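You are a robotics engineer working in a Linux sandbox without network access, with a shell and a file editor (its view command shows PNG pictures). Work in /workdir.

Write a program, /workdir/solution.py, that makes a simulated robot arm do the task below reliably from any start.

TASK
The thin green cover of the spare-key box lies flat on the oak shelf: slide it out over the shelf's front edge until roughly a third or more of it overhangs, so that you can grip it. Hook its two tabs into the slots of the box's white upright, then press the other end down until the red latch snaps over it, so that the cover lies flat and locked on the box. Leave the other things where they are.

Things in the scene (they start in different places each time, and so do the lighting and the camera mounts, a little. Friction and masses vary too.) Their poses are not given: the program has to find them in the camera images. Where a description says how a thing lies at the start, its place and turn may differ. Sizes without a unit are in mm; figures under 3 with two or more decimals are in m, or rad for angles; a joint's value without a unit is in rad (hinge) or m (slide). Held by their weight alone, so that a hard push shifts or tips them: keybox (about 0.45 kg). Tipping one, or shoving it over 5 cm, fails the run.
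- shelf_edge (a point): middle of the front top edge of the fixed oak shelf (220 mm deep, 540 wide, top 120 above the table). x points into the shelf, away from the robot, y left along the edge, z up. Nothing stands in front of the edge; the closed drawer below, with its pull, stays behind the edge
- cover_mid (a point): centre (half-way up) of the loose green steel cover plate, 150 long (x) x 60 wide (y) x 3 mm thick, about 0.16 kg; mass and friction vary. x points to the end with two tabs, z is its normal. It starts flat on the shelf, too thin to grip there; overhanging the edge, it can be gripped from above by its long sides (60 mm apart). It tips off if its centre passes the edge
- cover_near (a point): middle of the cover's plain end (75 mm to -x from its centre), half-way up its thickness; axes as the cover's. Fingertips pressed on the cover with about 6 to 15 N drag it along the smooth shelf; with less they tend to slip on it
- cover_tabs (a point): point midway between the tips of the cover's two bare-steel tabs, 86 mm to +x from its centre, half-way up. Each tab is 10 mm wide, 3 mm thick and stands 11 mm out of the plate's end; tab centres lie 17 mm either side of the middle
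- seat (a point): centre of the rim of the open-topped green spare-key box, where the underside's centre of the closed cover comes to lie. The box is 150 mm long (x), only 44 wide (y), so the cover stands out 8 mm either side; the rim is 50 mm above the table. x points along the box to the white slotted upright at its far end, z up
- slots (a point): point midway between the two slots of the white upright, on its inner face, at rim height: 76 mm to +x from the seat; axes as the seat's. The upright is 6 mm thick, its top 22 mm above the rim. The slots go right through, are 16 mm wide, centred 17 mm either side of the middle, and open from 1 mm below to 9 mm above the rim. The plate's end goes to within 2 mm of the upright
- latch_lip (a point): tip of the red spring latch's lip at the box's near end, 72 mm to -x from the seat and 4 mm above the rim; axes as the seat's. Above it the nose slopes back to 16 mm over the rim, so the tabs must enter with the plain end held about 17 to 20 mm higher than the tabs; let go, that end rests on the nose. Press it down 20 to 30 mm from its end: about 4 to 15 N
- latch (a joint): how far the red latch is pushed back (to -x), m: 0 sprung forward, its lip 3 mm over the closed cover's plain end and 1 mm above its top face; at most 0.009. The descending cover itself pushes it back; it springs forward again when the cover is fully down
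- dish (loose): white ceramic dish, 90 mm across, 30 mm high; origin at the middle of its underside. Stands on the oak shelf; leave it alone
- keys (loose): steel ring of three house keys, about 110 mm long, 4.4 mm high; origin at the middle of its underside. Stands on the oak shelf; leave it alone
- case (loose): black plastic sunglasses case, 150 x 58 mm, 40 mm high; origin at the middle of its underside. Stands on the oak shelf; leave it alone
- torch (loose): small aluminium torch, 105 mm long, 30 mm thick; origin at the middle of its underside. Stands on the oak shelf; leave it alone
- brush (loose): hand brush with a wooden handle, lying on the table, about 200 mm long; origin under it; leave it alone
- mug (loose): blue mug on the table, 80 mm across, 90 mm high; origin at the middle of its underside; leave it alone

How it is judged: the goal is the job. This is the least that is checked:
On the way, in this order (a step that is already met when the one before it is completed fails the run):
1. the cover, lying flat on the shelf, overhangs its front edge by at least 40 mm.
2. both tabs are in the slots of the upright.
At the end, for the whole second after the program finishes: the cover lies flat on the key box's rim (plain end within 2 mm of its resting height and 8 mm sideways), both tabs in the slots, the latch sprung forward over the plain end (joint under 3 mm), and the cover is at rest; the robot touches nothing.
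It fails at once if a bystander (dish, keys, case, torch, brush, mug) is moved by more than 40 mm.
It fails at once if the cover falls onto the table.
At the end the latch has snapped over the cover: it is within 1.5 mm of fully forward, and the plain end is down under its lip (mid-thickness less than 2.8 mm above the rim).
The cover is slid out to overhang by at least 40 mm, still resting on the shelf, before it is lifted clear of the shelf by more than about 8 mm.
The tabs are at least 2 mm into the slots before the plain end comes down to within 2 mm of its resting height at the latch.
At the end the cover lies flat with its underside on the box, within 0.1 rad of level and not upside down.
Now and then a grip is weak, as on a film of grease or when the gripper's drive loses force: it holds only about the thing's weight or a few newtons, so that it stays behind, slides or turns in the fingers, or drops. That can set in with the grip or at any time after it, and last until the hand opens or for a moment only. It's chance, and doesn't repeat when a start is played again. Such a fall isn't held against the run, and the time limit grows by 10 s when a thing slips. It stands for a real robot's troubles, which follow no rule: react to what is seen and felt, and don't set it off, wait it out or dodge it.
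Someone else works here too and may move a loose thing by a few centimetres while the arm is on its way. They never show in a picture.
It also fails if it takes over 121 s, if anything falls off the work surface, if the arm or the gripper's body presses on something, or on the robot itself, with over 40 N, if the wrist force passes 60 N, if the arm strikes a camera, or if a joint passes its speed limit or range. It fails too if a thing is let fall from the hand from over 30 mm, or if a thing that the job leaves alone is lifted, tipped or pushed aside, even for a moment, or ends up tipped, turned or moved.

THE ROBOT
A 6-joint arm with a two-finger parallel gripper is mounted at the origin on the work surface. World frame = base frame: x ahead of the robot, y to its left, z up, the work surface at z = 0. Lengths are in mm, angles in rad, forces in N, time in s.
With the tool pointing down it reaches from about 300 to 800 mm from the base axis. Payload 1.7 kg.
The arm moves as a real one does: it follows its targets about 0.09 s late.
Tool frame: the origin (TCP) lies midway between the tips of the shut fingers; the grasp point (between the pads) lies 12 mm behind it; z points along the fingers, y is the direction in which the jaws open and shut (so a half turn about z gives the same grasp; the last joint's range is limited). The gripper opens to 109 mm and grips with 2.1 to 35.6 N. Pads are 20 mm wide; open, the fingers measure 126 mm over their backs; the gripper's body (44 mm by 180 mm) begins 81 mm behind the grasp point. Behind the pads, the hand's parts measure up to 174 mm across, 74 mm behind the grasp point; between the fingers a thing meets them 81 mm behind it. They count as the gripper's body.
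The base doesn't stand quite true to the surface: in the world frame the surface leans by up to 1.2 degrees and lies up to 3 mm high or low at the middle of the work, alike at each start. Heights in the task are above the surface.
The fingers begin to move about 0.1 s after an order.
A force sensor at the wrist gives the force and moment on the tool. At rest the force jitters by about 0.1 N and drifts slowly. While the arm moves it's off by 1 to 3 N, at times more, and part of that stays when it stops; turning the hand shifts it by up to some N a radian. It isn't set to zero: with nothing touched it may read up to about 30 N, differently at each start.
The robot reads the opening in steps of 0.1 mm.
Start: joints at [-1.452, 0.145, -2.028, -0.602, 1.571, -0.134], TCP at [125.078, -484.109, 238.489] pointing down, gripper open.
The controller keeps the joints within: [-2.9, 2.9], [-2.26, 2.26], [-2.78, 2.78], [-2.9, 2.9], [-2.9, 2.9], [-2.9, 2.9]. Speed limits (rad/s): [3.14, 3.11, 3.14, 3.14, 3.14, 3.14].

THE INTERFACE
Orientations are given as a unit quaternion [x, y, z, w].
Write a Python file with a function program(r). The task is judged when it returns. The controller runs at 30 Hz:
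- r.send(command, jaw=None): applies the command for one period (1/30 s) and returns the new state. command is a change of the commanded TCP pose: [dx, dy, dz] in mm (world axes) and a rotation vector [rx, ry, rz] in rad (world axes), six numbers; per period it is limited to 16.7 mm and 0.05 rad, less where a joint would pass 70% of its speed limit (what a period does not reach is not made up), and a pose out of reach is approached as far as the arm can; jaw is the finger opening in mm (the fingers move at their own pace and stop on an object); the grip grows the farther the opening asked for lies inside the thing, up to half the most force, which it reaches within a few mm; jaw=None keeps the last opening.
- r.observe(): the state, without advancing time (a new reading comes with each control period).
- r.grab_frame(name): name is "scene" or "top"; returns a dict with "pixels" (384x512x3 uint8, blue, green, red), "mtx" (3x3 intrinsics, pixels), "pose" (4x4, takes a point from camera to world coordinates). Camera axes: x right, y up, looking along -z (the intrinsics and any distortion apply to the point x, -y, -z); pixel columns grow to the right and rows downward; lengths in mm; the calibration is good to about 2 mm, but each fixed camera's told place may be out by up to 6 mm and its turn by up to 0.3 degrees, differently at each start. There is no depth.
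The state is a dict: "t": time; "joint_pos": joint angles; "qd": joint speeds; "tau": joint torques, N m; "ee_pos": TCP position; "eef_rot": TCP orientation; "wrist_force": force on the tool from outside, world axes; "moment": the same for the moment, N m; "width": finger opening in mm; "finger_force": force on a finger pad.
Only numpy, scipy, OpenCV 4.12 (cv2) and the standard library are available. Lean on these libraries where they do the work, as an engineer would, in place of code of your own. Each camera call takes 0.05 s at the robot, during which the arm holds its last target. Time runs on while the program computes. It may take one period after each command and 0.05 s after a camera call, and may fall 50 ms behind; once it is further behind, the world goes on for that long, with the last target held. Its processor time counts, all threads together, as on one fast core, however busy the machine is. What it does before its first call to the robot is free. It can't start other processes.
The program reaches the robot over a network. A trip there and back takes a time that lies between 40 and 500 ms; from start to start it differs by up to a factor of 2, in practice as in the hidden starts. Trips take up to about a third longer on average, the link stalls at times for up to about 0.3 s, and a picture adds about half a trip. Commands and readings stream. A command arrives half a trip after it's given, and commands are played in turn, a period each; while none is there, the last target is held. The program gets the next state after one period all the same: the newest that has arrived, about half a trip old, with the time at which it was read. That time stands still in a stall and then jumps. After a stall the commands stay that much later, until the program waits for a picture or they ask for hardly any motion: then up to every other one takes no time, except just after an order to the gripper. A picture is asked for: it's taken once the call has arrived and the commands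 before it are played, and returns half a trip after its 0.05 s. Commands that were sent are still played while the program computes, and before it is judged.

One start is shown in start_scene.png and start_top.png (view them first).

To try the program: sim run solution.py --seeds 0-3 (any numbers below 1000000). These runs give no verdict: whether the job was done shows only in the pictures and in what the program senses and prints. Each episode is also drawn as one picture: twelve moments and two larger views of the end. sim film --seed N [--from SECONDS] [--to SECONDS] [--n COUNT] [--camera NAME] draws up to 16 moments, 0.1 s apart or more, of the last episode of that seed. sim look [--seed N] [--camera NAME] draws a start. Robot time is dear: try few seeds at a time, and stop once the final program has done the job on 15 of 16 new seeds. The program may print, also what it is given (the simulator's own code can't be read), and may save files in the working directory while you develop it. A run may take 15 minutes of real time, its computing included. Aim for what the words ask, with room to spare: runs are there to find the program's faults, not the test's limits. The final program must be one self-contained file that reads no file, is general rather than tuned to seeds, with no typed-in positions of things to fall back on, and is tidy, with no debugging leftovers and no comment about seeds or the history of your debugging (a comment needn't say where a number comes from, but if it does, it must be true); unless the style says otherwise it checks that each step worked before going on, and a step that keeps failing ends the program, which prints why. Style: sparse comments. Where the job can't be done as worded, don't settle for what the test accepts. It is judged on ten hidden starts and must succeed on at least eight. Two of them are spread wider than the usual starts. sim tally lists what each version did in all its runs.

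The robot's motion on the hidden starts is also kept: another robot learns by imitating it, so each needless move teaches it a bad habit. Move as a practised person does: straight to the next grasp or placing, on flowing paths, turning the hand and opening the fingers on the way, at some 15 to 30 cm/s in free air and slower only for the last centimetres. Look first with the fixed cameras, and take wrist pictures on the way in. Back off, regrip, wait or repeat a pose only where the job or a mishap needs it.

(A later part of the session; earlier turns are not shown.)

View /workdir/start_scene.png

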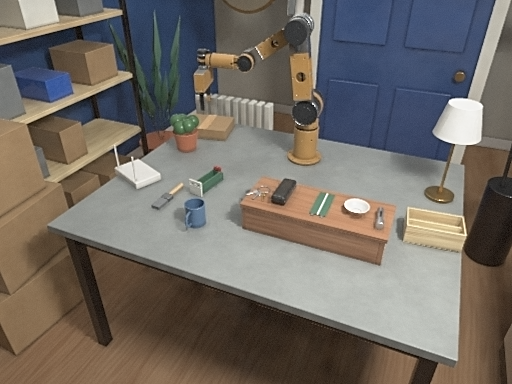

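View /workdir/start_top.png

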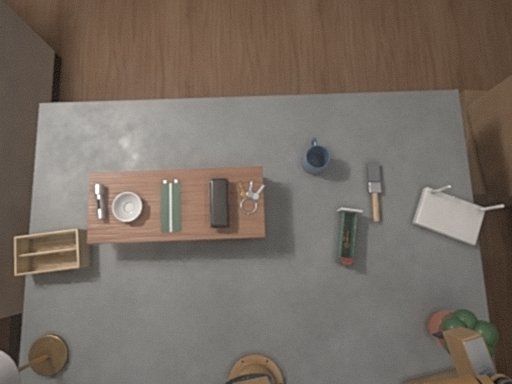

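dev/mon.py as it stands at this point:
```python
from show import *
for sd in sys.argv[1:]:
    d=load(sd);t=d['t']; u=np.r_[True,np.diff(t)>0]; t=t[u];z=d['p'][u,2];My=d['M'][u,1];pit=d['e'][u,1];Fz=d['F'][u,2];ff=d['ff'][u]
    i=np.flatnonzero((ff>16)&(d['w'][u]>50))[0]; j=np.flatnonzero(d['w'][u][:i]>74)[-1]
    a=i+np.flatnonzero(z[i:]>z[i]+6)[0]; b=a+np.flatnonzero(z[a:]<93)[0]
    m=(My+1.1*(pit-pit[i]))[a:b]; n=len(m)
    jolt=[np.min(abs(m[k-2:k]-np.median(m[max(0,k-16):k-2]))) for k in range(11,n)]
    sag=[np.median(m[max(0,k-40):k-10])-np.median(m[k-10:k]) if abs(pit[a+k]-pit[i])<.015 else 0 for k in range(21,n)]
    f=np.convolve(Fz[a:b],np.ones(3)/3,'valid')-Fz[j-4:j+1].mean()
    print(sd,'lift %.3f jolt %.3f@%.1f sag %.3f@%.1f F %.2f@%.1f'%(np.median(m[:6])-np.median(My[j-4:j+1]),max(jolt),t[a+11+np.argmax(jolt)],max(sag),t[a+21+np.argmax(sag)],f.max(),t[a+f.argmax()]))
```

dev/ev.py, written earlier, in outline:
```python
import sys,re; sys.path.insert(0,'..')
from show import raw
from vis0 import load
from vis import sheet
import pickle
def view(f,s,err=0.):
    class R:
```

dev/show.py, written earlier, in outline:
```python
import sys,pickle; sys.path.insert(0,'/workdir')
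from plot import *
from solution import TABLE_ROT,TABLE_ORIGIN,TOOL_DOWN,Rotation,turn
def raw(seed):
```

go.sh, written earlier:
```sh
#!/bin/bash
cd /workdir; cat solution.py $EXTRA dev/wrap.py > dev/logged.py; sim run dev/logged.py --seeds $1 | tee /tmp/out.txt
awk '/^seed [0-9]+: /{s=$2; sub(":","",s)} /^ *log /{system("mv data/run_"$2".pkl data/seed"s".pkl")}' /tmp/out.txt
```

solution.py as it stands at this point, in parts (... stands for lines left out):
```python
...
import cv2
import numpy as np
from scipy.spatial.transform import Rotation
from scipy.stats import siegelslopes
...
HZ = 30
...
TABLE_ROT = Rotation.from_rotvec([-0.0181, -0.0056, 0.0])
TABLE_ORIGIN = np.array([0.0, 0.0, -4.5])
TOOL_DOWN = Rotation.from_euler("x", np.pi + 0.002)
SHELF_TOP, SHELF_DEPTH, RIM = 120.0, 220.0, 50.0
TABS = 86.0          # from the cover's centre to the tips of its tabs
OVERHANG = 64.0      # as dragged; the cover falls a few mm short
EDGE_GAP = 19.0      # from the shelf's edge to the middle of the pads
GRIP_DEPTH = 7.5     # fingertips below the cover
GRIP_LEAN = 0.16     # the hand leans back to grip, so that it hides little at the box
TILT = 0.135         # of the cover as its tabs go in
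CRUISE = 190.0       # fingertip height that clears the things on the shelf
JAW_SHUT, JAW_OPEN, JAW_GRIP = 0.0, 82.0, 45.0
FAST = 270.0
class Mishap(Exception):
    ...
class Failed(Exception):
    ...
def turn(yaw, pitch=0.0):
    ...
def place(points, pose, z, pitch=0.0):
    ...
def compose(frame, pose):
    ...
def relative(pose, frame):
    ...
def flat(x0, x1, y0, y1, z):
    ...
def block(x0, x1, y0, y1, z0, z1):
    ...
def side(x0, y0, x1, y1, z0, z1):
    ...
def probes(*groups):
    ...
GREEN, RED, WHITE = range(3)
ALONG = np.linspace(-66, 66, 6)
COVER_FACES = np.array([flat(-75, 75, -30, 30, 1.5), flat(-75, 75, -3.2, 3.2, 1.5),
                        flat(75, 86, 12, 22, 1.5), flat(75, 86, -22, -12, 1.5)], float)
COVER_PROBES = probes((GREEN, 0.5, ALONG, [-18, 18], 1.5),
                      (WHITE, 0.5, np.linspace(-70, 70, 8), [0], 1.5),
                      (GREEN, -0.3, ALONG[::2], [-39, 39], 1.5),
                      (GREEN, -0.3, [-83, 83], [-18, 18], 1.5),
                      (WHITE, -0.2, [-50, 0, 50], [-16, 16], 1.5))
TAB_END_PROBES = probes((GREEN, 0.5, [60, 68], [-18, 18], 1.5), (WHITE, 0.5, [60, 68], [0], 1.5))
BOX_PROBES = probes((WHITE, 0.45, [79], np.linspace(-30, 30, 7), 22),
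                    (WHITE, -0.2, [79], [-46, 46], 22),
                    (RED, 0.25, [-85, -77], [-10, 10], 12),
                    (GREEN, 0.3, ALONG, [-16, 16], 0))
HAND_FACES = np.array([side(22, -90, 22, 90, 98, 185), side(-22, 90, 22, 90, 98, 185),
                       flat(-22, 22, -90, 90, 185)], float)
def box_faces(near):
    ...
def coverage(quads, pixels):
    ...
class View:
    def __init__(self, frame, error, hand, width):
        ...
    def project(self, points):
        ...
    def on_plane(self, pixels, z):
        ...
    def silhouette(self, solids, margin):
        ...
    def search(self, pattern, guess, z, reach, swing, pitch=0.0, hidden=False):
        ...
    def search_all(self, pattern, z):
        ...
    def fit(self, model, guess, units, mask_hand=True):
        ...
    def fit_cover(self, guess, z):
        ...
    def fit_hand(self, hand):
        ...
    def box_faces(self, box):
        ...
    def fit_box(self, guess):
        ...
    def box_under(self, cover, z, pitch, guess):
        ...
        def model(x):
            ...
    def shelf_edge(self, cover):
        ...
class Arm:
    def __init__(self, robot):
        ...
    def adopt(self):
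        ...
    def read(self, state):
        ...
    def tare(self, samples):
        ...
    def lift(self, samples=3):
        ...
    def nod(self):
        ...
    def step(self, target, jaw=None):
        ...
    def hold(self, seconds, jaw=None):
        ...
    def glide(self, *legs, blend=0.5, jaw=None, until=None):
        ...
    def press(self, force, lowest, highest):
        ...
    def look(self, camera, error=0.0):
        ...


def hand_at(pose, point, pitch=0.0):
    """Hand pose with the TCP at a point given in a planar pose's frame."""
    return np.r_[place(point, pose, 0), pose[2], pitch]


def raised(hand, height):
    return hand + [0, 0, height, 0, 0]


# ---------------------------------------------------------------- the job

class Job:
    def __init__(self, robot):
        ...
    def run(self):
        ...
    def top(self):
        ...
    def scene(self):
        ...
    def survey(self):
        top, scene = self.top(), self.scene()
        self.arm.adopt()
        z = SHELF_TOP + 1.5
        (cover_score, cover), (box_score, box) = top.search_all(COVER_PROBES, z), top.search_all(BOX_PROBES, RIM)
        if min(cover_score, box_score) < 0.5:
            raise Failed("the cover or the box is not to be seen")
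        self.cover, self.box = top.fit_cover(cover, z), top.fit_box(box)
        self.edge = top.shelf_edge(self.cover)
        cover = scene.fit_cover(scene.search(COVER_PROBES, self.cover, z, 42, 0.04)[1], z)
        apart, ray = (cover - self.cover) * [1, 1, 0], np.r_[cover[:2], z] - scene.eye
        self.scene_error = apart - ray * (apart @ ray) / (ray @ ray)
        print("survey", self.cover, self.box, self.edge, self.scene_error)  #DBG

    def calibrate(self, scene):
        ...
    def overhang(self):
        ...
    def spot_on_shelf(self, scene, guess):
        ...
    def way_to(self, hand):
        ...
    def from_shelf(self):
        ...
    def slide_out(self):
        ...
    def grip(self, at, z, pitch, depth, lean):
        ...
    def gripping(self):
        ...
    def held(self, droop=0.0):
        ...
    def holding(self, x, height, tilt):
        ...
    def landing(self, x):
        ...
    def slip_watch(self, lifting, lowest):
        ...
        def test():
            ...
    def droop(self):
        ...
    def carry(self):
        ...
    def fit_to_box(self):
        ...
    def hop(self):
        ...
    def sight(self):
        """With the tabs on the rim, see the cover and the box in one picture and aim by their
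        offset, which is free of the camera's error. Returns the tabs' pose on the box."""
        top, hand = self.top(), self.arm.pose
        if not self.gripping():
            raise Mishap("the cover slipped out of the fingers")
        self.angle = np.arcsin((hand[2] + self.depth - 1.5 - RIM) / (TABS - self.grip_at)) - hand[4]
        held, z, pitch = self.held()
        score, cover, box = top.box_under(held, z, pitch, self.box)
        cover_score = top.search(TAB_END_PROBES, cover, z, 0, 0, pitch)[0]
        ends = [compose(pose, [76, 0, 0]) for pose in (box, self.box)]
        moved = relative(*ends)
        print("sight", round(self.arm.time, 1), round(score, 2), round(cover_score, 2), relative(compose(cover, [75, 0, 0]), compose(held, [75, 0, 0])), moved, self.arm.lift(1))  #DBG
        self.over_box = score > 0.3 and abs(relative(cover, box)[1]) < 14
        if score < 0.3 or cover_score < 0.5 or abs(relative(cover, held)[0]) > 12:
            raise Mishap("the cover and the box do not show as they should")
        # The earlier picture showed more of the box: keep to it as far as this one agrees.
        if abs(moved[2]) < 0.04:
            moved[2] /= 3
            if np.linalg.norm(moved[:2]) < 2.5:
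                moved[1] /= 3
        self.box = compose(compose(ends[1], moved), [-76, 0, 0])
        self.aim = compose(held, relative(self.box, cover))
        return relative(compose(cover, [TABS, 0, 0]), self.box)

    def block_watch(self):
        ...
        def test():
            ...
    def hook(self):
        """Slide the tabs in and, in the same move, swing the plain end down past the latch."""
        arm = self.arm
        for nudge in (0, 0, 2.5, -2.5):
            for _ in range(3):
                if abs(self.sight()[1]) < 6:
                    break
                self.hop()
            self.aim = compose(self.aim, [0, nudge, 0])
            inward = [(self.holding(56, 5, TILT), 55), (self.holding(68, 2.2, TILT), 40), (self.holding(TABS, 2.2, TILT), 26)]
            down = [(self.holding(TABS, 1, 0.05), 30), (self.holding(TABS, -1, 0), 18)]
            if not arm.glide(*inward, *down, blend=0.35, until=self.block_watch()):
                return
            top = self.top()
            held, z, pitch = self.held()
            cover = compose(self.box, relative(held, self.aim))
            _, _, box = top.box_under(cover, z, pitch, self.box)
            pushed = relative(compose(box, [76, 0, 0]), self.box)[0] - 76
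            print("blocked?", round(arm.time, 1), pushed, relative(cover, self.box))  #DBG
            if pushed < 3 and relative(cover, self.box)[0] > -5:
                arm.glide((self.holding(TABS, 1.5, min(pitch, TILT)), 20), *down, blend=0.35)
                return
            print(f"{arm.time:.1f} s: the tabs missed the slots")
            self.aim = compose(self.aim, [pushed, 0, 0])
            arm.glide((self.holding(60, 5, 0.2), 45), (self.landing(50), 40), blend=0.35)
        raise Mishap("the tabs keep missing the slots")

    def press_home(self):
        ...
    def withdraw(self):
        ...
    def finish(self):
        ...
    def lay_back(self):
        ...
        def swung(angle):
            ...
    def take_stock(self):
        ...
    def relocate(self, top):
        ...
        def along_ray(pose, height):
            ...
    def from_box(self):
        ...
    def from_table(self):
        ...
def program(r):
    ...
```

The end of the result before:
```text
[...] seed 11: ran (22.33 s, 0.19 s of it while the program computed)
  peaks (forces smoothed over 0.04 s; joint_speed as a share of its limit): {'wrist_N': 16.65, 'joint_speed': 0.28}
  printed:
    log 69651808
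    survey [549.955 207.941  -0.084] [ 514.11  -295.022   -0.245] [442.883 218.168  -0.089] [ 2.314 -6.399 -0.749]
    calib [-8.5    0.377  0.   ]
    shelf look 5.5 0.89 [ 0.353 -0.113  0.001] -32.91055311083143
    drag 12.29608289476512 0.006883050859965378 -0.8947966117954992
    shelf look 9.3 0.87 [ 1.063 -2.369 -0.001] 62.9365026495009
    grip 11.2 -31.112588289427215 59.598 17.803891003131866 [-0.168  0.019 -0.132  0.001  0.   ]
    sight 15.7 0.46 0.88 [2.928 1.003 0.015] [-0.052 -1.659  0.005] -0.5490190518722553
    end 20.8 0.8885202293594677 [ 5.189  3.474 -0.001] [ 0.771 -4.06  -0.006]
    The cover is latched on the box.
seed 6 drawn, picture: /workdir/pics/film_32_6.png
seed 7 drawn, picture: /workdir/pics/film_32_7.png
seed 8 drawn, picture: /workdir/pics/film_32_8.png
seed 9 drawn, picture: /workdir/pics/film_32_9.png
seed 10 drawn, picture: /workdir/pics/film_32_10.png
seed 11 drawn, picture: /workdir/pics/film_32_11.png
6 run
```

```bash
cd /workdir; wc -l solution.py; grep -c "def " solution.py; grep "def " solution.py | sort | uniq -d; sed -i 's/-130 \* skew/-95 * skew/' solution.py; cat > dev/exp2.py <<'E'

def hook(self):
    arm=self.arm
    self.sight()
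    arm.glide((self.holding(56, 5, TILT), 55), (self.holding(68, 2.2, TILT), 40), (self.holding(TABS-3, 2.2, TILT), 26),blend=.35)
    base=self.aim
    for y in (0,6,-6):
        self.aim=compose(base,[0,y,0])
        if y: arm.glide((self.holding(TABS-3,2.2,TILT),15),blend=.3)
        top=self.top(); held,z,pitch=self.held(); cover=compose(self.box,relative(held,base))
        _,c,box=top.box_under(cover,z,pitch,self.box)
        print('side',y,relative(compose(cover,[80,0,0]),self.box)[1].round(2),relative(compose(box,[79,0,0]),compose(self.box,[79,0,0])),relative(compose(c,[80,0,0]),self.box)[1].round(2))
    raise Failed('test over')
Job.hook=hook
E
for s in 11 6 4; do EXTRA=dev/exp2.py dev/go.sh $s | grep -E "side|sight|seed"; done
```

```text
765 solution.py
74
        def test():
    def __init__(self, robot):
seed 11: ran (22.06 s, 0.13 s of it while the program computed)
    sight 15.7 0.46 0.88 [2.971 1.048 0.017] [-0.071 -1.52   0.005] -0.5146273344292691
    side 0 -0.03 [ 0.204 -2.223  0.007] -0.49
    side 6 6.32 [-0.011  0.623  0.034] 5.49
    side -6 -6.19 [-0.272 -6.017 -0.015] -6.52
seed 11 drawn, picture: /workdir/pics/film_33_11.png
seed 6: ran (20.81 s, 0.07 s of it while the program computed)
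    sight 14.4 0.51 0.95 [-1.221  0.165 -0.013] [-0.112 -0.505  0.007] -0.24613039050661945
    side 0 0.02 [0.152 0.371 0.004] 1.44
    side 6 6.19 [-0.766  4.553  0.045] 7.24
    side -6 -6.16 [-0.351 -0.445 -0.001] -4.57
seed 6 drawn, picture: /workdir/pics/film_34_6.png
seed 4: ran (21.04 s, 0.19 s of it while the program computed)
    sight 14.8 0.53 0.98 [-1.453  3.351  0.001] [-0.29   0.246 -0.004] 0.022147021956342883
    side 0 -0.03 [0.428 0.075 0.012] 0.13
    side 6 6.24 [0.107 4.299 0.042] 6.17
    side -6 -6.3 [ 0.38  -1.977 -0.013] -5.66
seed 4 drawn, picture: /workdir/pics/film_35_4.png
```

```bash
cd /workdir; python3 - <<'E'
s=open('solution.py').read()
def rep(a,b,n=1):
    global s
    assert s.count(a)==n,(a,s.count(a)); s=s.replace(a,b)
rep('''        self.edge = top.shelf_edge(self.cover)
''','''        self.edge = top.shelf_edge(self.cover)
        # Later only the box's far end will show: learn how that view errs in this light.
        top.hidden |= top.silhouette(place([block(-120, 30, -45, 45, -50, 0)], self.box, RIM), 0)
        self.end_error = relative(slots(top.fit_box(self.box)), slots(self.box))
''')
rep('''def raised(hand''','''def slots(box):
    return compose(box, [76, 0, 0])


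def raised(hand''')
rep('''        ends = [compose(pose, [76, 0, 0]) for pose in (box, self.box)]
        moved = relative(*ends)
''','''        moved = relative(slots(box), slots(self.box)) - self.end_error
''')
rep('''        # The earlier picture showed more of the box: keep to it as far as this one agrees.
        if abs(moved[2]) < 0.04:
            moved[2] /= 3
            if np.linalg.norm(moved[:2]) < 2.5:
                moved[1] /= 3
        self.box = compose(compose(ends[1], moved), [-76, 0, 0])
''','''        self.box = compose(compose(slots(self.box), moved), [-76, 0, 0])
''')
rep("relative(compose(box, [76, 0, 0]), self.box)[0] - 76","relative(slots(box), slots(self.box))[0]")
open('solution.py','w').write(s)
E
cat > dev/weak_t.py <<'E'

_p0 = program
def program(r):
    st=dict(t0=None,done=False,jaw=109,n=0)
    class W:
        def observe(s): return s.fix(r.observe())
        def grab_frame(s,n): return r.grab_frame(n)
        def fix(s,x):
            x=dict(x)
            if st['jaw']==JAW_GRIP and 57<x['width']<61 and x['finger_force']>0.5: x['finger_force']=17.7
            return x
        def send(s,c,jaw=None):
            if jaw is not None: st['jaw']=jaw
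            x=r.observe(); j=st['jaw']
            if j==JAW_GRIP and st['t0'] is None and x['finger_force']>10: st['t0']=x['t']
            if st['t0'] is not None and not st['done']:
                if j!=JAW_GRIP: st['done']=True
                elif st['n'] or (TRIG):
                    if not st['n']: print('WEAK',x['t'],x['ee_pos'])
                    st['n']+=1
                    if st['n']<DUR: j=WJ
            return s.fix(r.send(c,jaw=j))
    _p0(W())
E
mk(){ sed "s/TRIG/$2/; s/DUR/$3/; s/WJ/$4/" dev/weak_t.py > dev/weak_$1.py; }
mk A "True" 9999 59.7
EXTRA=dev/weak_A.py dev/go.sh 12; cd dev; python3 show.py 12 9 99
```

View /tmp/p.png

```text
seed 12: ran (41.6 s, 0.14 s of it while the program computed)
  peaks (forces smoothed over 0.04 s; joint_speed as a share of its limit): {'wrist_N': 16.6, 'joint_speed': 0.29}
  printed:
    log 71133504
    survey [557.599 203.016  -0.053] [ 537.411 -311.176   -0.264] [449.988 211.779  -0.067] [ 3.485 -1.814 -4.196]
    calib [-3.356  4.165  0.   ]
    shelf look 5.8 0.86 [-0.039 -0.375  0.008] -32.92143816617356
    drag 13.883411412175999 0.0216333047112992 -2.055163947573424
    shelf look 9.2 0.73 [ 3.096 -1.783 -0.006] 60.903731547087645
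    grip 11.2 -33.34687470067812 59.976 17.7 [-0.162 -0.233 -0.252  0.     0.001]
    WEAK 11.225 [433.106 207.232 107.946]
    droop 14.0 0.7500000000000001 0.8335571856082727
    14.0 s: the cover turned in the fingers
    shelf look 23.9 0.94 [-2.41   0.162  0.005] 63.3127157325784
    grip 26.1 -30.753707685908477 59.85 17.7 [ 0.042 -0.023  0.082 -0.    -0.   ]
    sight 30.8 0.49 1.0 [-2.06   3.761  0.068] [-0.072 -0.489  0.012] -0.3381251393021598
    blocked? 33.2 12.738808747985676 [1.404 1.31  0.001]
    33.2 s: the tabs missed the slots
    sight 34.9 0.45 1.0 [-1.76   3.152  0.049] [13.052 -0.918 -0.024] -0.39969009947061895
    end 40.0 0.8767079466022552 [-5.749  4.013 -0.04 ] [ 1.731 -2.931 -0.008]
    The cover is latched on the box.
seed 12 drawn, picture: /workdir/pics/film_36_12.png
1 run
```

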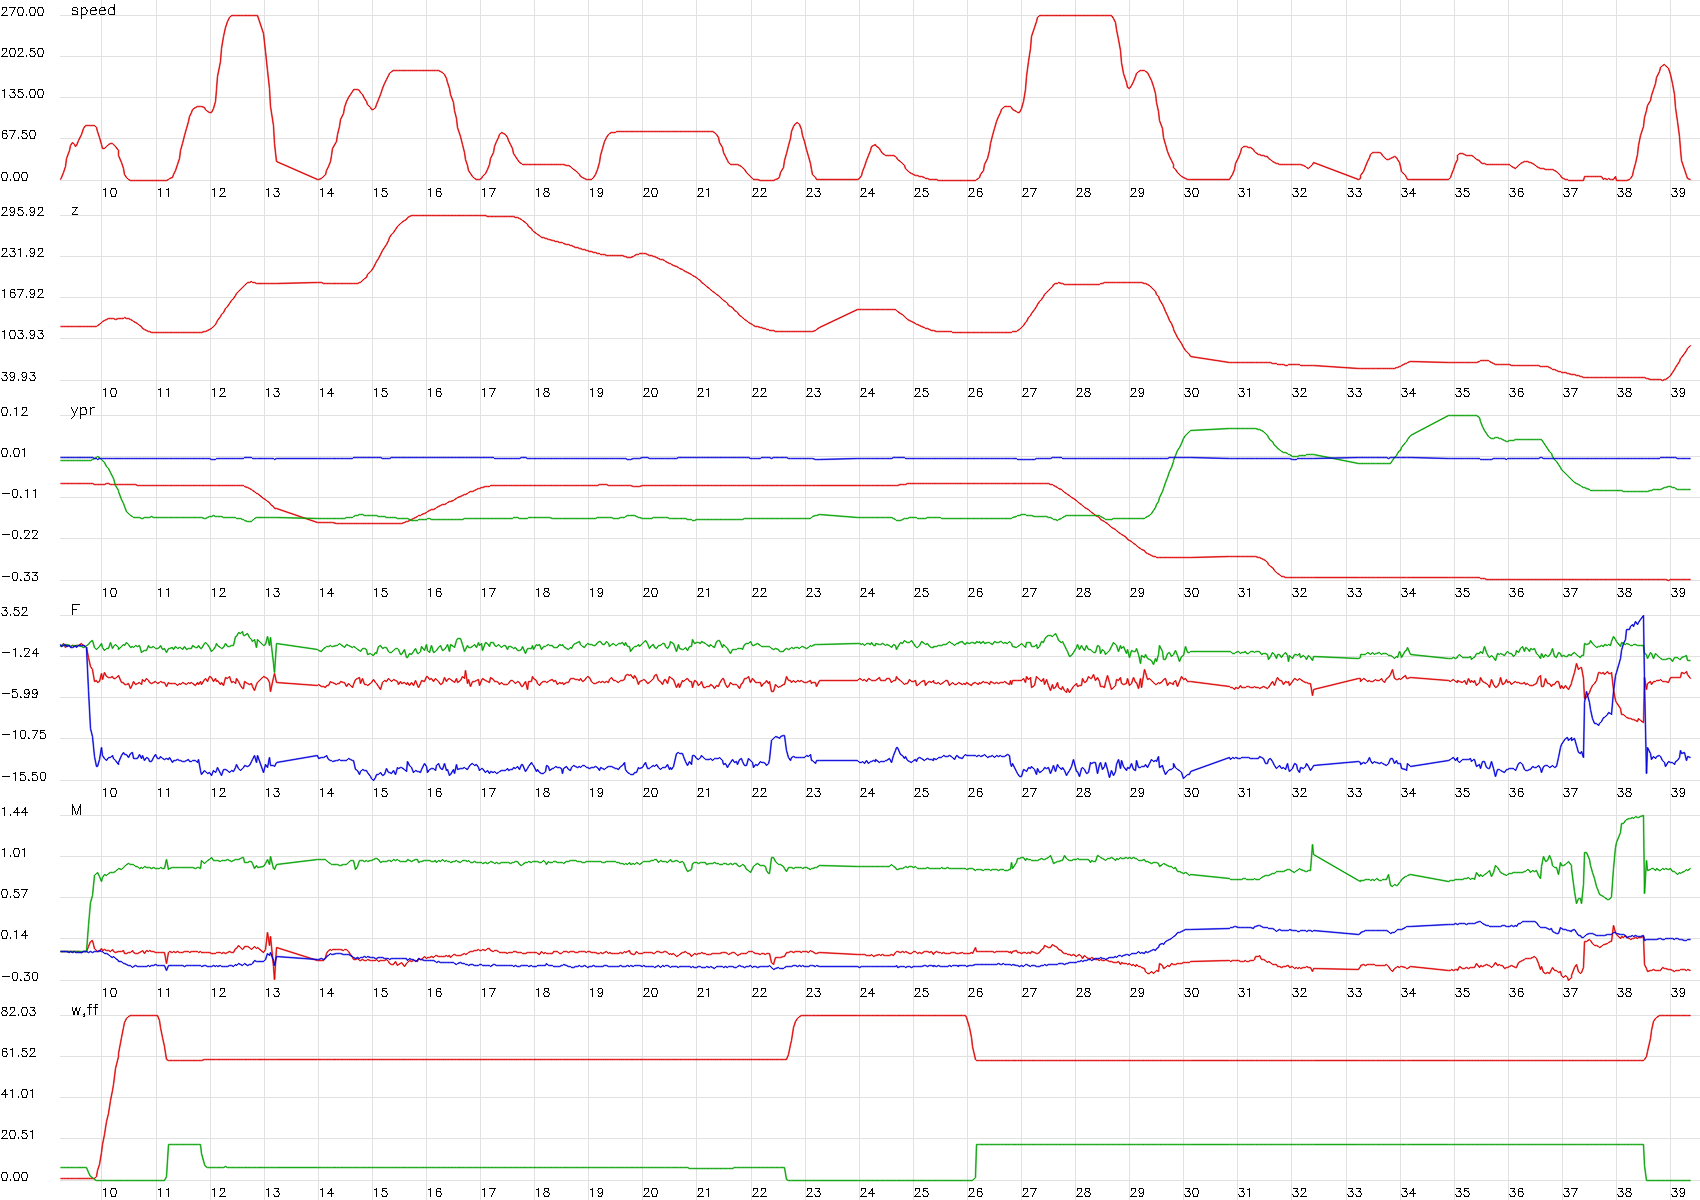

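```bash
cd /workdir/dev; python3 show.py 12 31 39; python3 mon.py 12; cd ..; sim film --seed 12 --from 11.5 --to 15 --n 12
```

View /tmp/a.png

View /tmp/p.png

```text
12 lift 0.083 jolt 0.134@27.1 sag 0.116@14.4 F 2.44@22.6
picture: /workdir/pics/part_0_12.png
```

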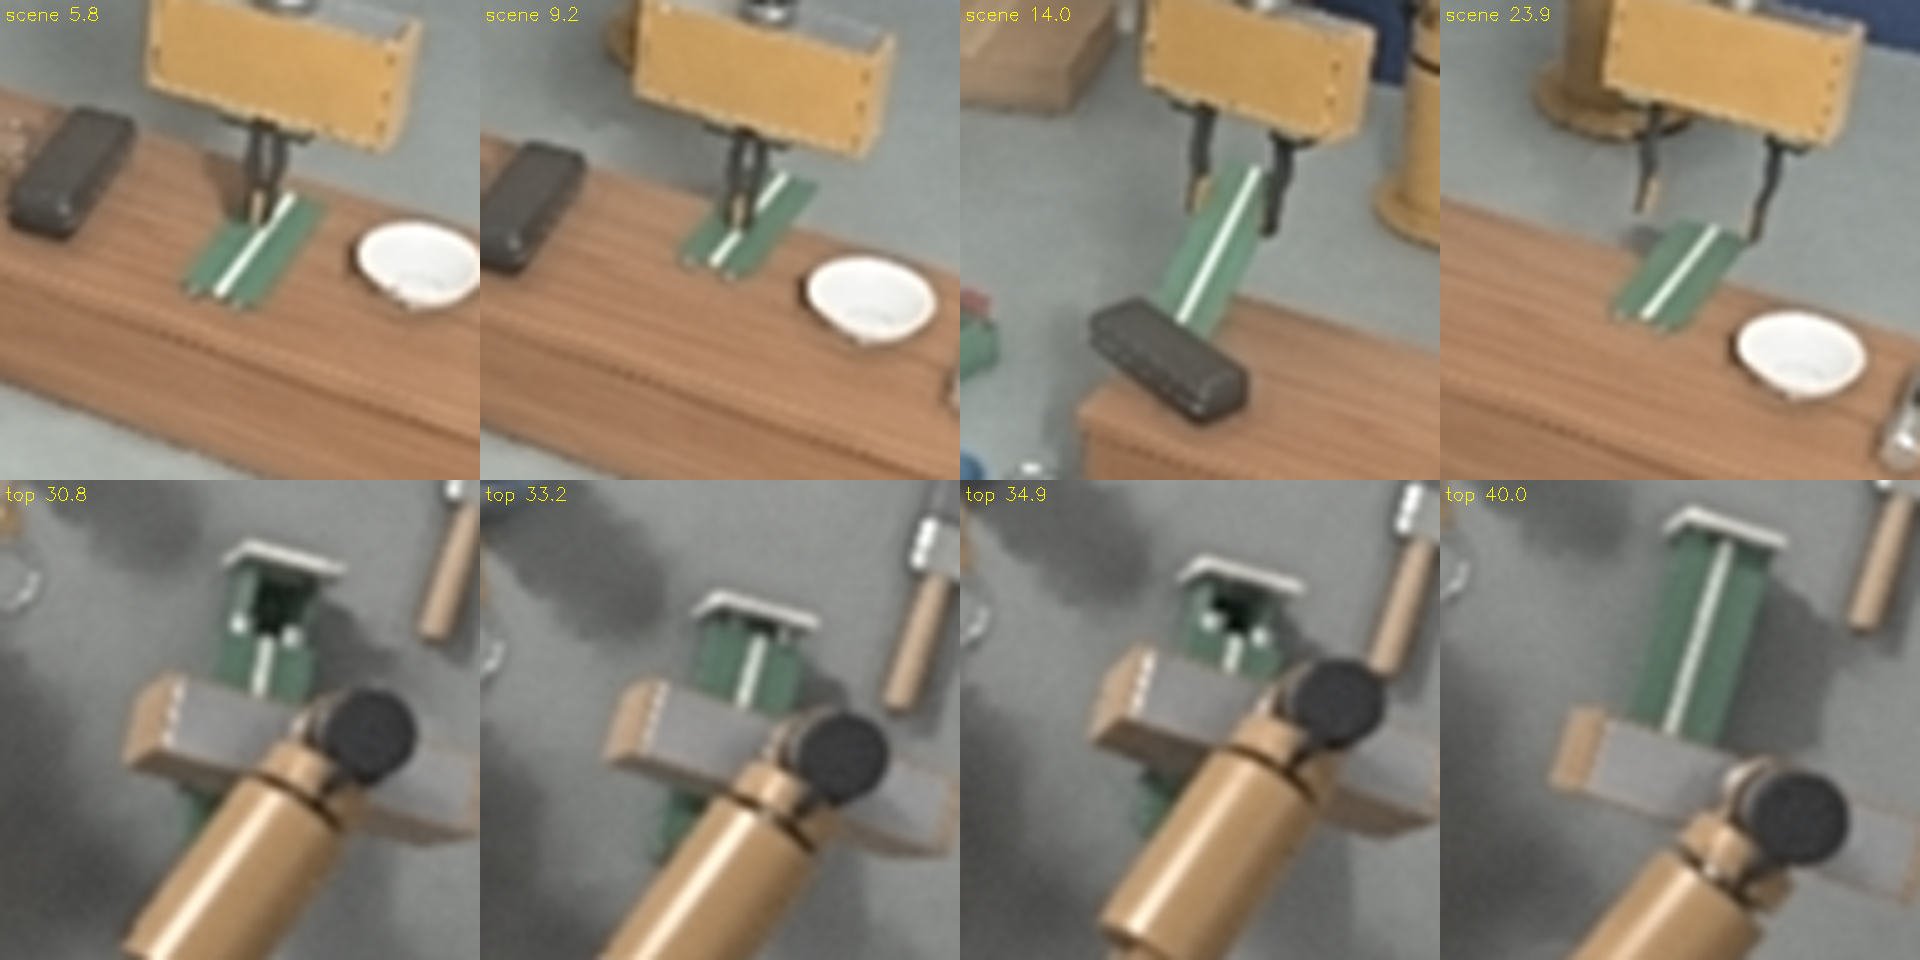

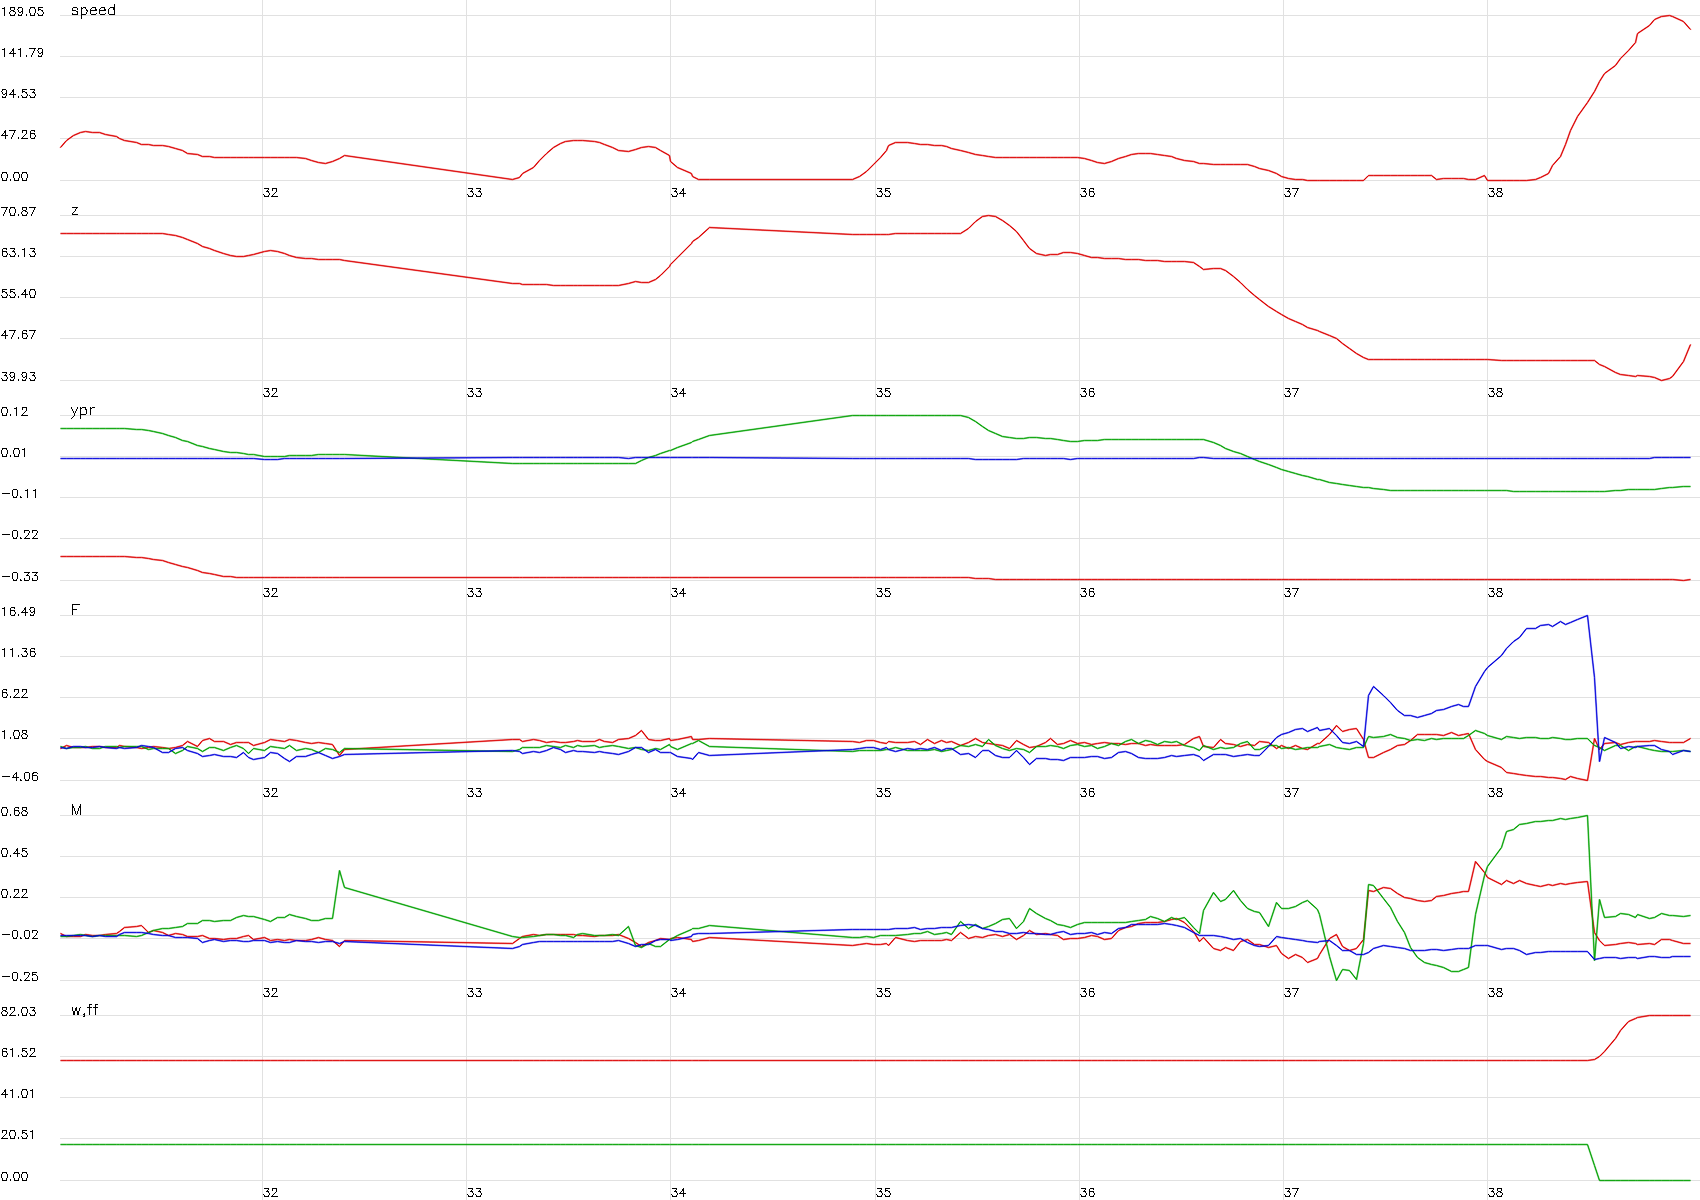

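```bash
cd /workdir/dev; cat > cal.py <<'E'
from ev import *
from show import load as ld
import io,contextlib
ims=[]
for sd in sys.argv[1:]:
    F=raw(sd)['f']; it=iter(F)
    class R:
        st=F[0][2]
        def observe(s): return s.st
        def grab_frame(s,n):
            _,f,s.st=next(it); return f
    j=Job(R())
    with contextlib.redirect_stdout(io.StringIO()): j.survey()
    o=[]
    for k in range(2):
        v=j.scene(); sh=v.fit_hand(j.arm.pose); o+=list(sh@v.rot[:,:2]); h=j.arm.pose
        if k==0:
            im=cv2.resize(F[2][1]['pixels'],None,fx=5,fy=5,interpolation=2); q=v.project(place(HAND_FACES,h[[0,1,3]],h[2],h[4])+sh)*5+2
            for p in q: cv2.polylines(im,[p.astype('i4')],True,(0,255,255))
            u,w=q.reshape(-1,2).mean(0).astype(int); ims.append(im[w-110:w+200,u-160:u+160])
    d=ld(sd); u=np.r_[True,np.diff(d['t'])>0]; z=d['p'][u,2];ff=d['ff'][u];w=d['w'][u]
    i=np.flatnonzero((ff>16)&(w>50))[0]; k=np.flatnonzero(w[:i]>74)[-1]; a=i+np.flatnonzero(z[i:]>z[i]+6)[0]
    M=d['H'][u].apply(d['Mw'][u]-d['Mw'][u][k-4:k+1].mean(0))[:,1]+1.1*(d['e'][u,1]-d['e'][i,1]); Fz=d['Fw'][u,2]-d['Fw'][u][k-4:k+1,2].mean()
    print(sd,np.array(o),w[i+10],(M[a-4:a+14]*1000).round().astype(int),Fz[a:a+8].mean().round(2))
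while len(ims)%6: ims.append(ims[0]*0)
cv2.imwrite('/tmp/a.png',np.vstack([np.hstack(ims[i:i+6]) for i in range(0,len(ims),6)]))
E
python3 cal.py 1 2 3 4 5 6 7 8 9 10 11 12
```

View /tmp/a.png

```text
1 [11.03  2.3  10.24  1.6 ] 59.598 [ -8  59 153 136 123 111 110 106 111 100 107 105  98 112 106 111 113 105] -2.29
2 [-0.7  -1.91 -1.66 -2.1 ] 59.598 [119  50  89 121 136 146 159 151 153 148 160 155 161 161 153 131 144 159] -2.33
3 [-3.03  0.98 -3.58  0.85] 59.598 [ 81 131 134 135 166 159 137 132 128 125 124 120 129 118 120 109 118 119] -2.25
4 [3.43 1.34 2.91 1.98] 59.598 [ 80  74  83 100  96 136 118  97  94  87  80  82  85  82  80  74  62  59] -1.91
5 [ 0.38 -0.85 -0.35 -0.01] 59.598 [ 11  64 102 142 124 119 116  99 117 122 114 106  98  91  79  79  68  99] -1.44
6 [1.2  2.7  1.26 1.91] 59.598 [ 27  98 167 159 139 138 121 117 111 132 117 119 116 110  96 119 116 126] -1.99
7 [-0.81  0.92 -0.74  0.5 ] 59.598 [115  77 115 139 128 163 145 136 132 130 119 119 128 129 125 125 130 130] -2.42
8 [-2.41  1.23 -2.97  1.2 ] 59.598 [ 61  85  90  94 123 111  95  80  85  86  82  84  77  81  81  71  75  86] -1.7
9 [-0.24 -4.04 -0.6  -3.65] 59.598 [ 51  90  99 105 127 111  97 100  92  96  89  87  90  90  92  86  79  74] -1.98
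10 [2.31 0.96 2.21 0.14] 59.598 [ 64  94 116 121 125 134 126 107 107 103  99 103 101  93  94  92  96  96] -1.72
11 [3.09 4.27 1.67 4.08] 59.598 [ 76 112 154 142 179 158 144 139 129 117 128 128 128 125 130 118 114 129] -1.99
12 [5.05 0.65 4.41 0.16] 59.598 [ 54  84  96 114  85  86  82  84  71  86  87  83  88  77  69  76  87  95] -1.62
```

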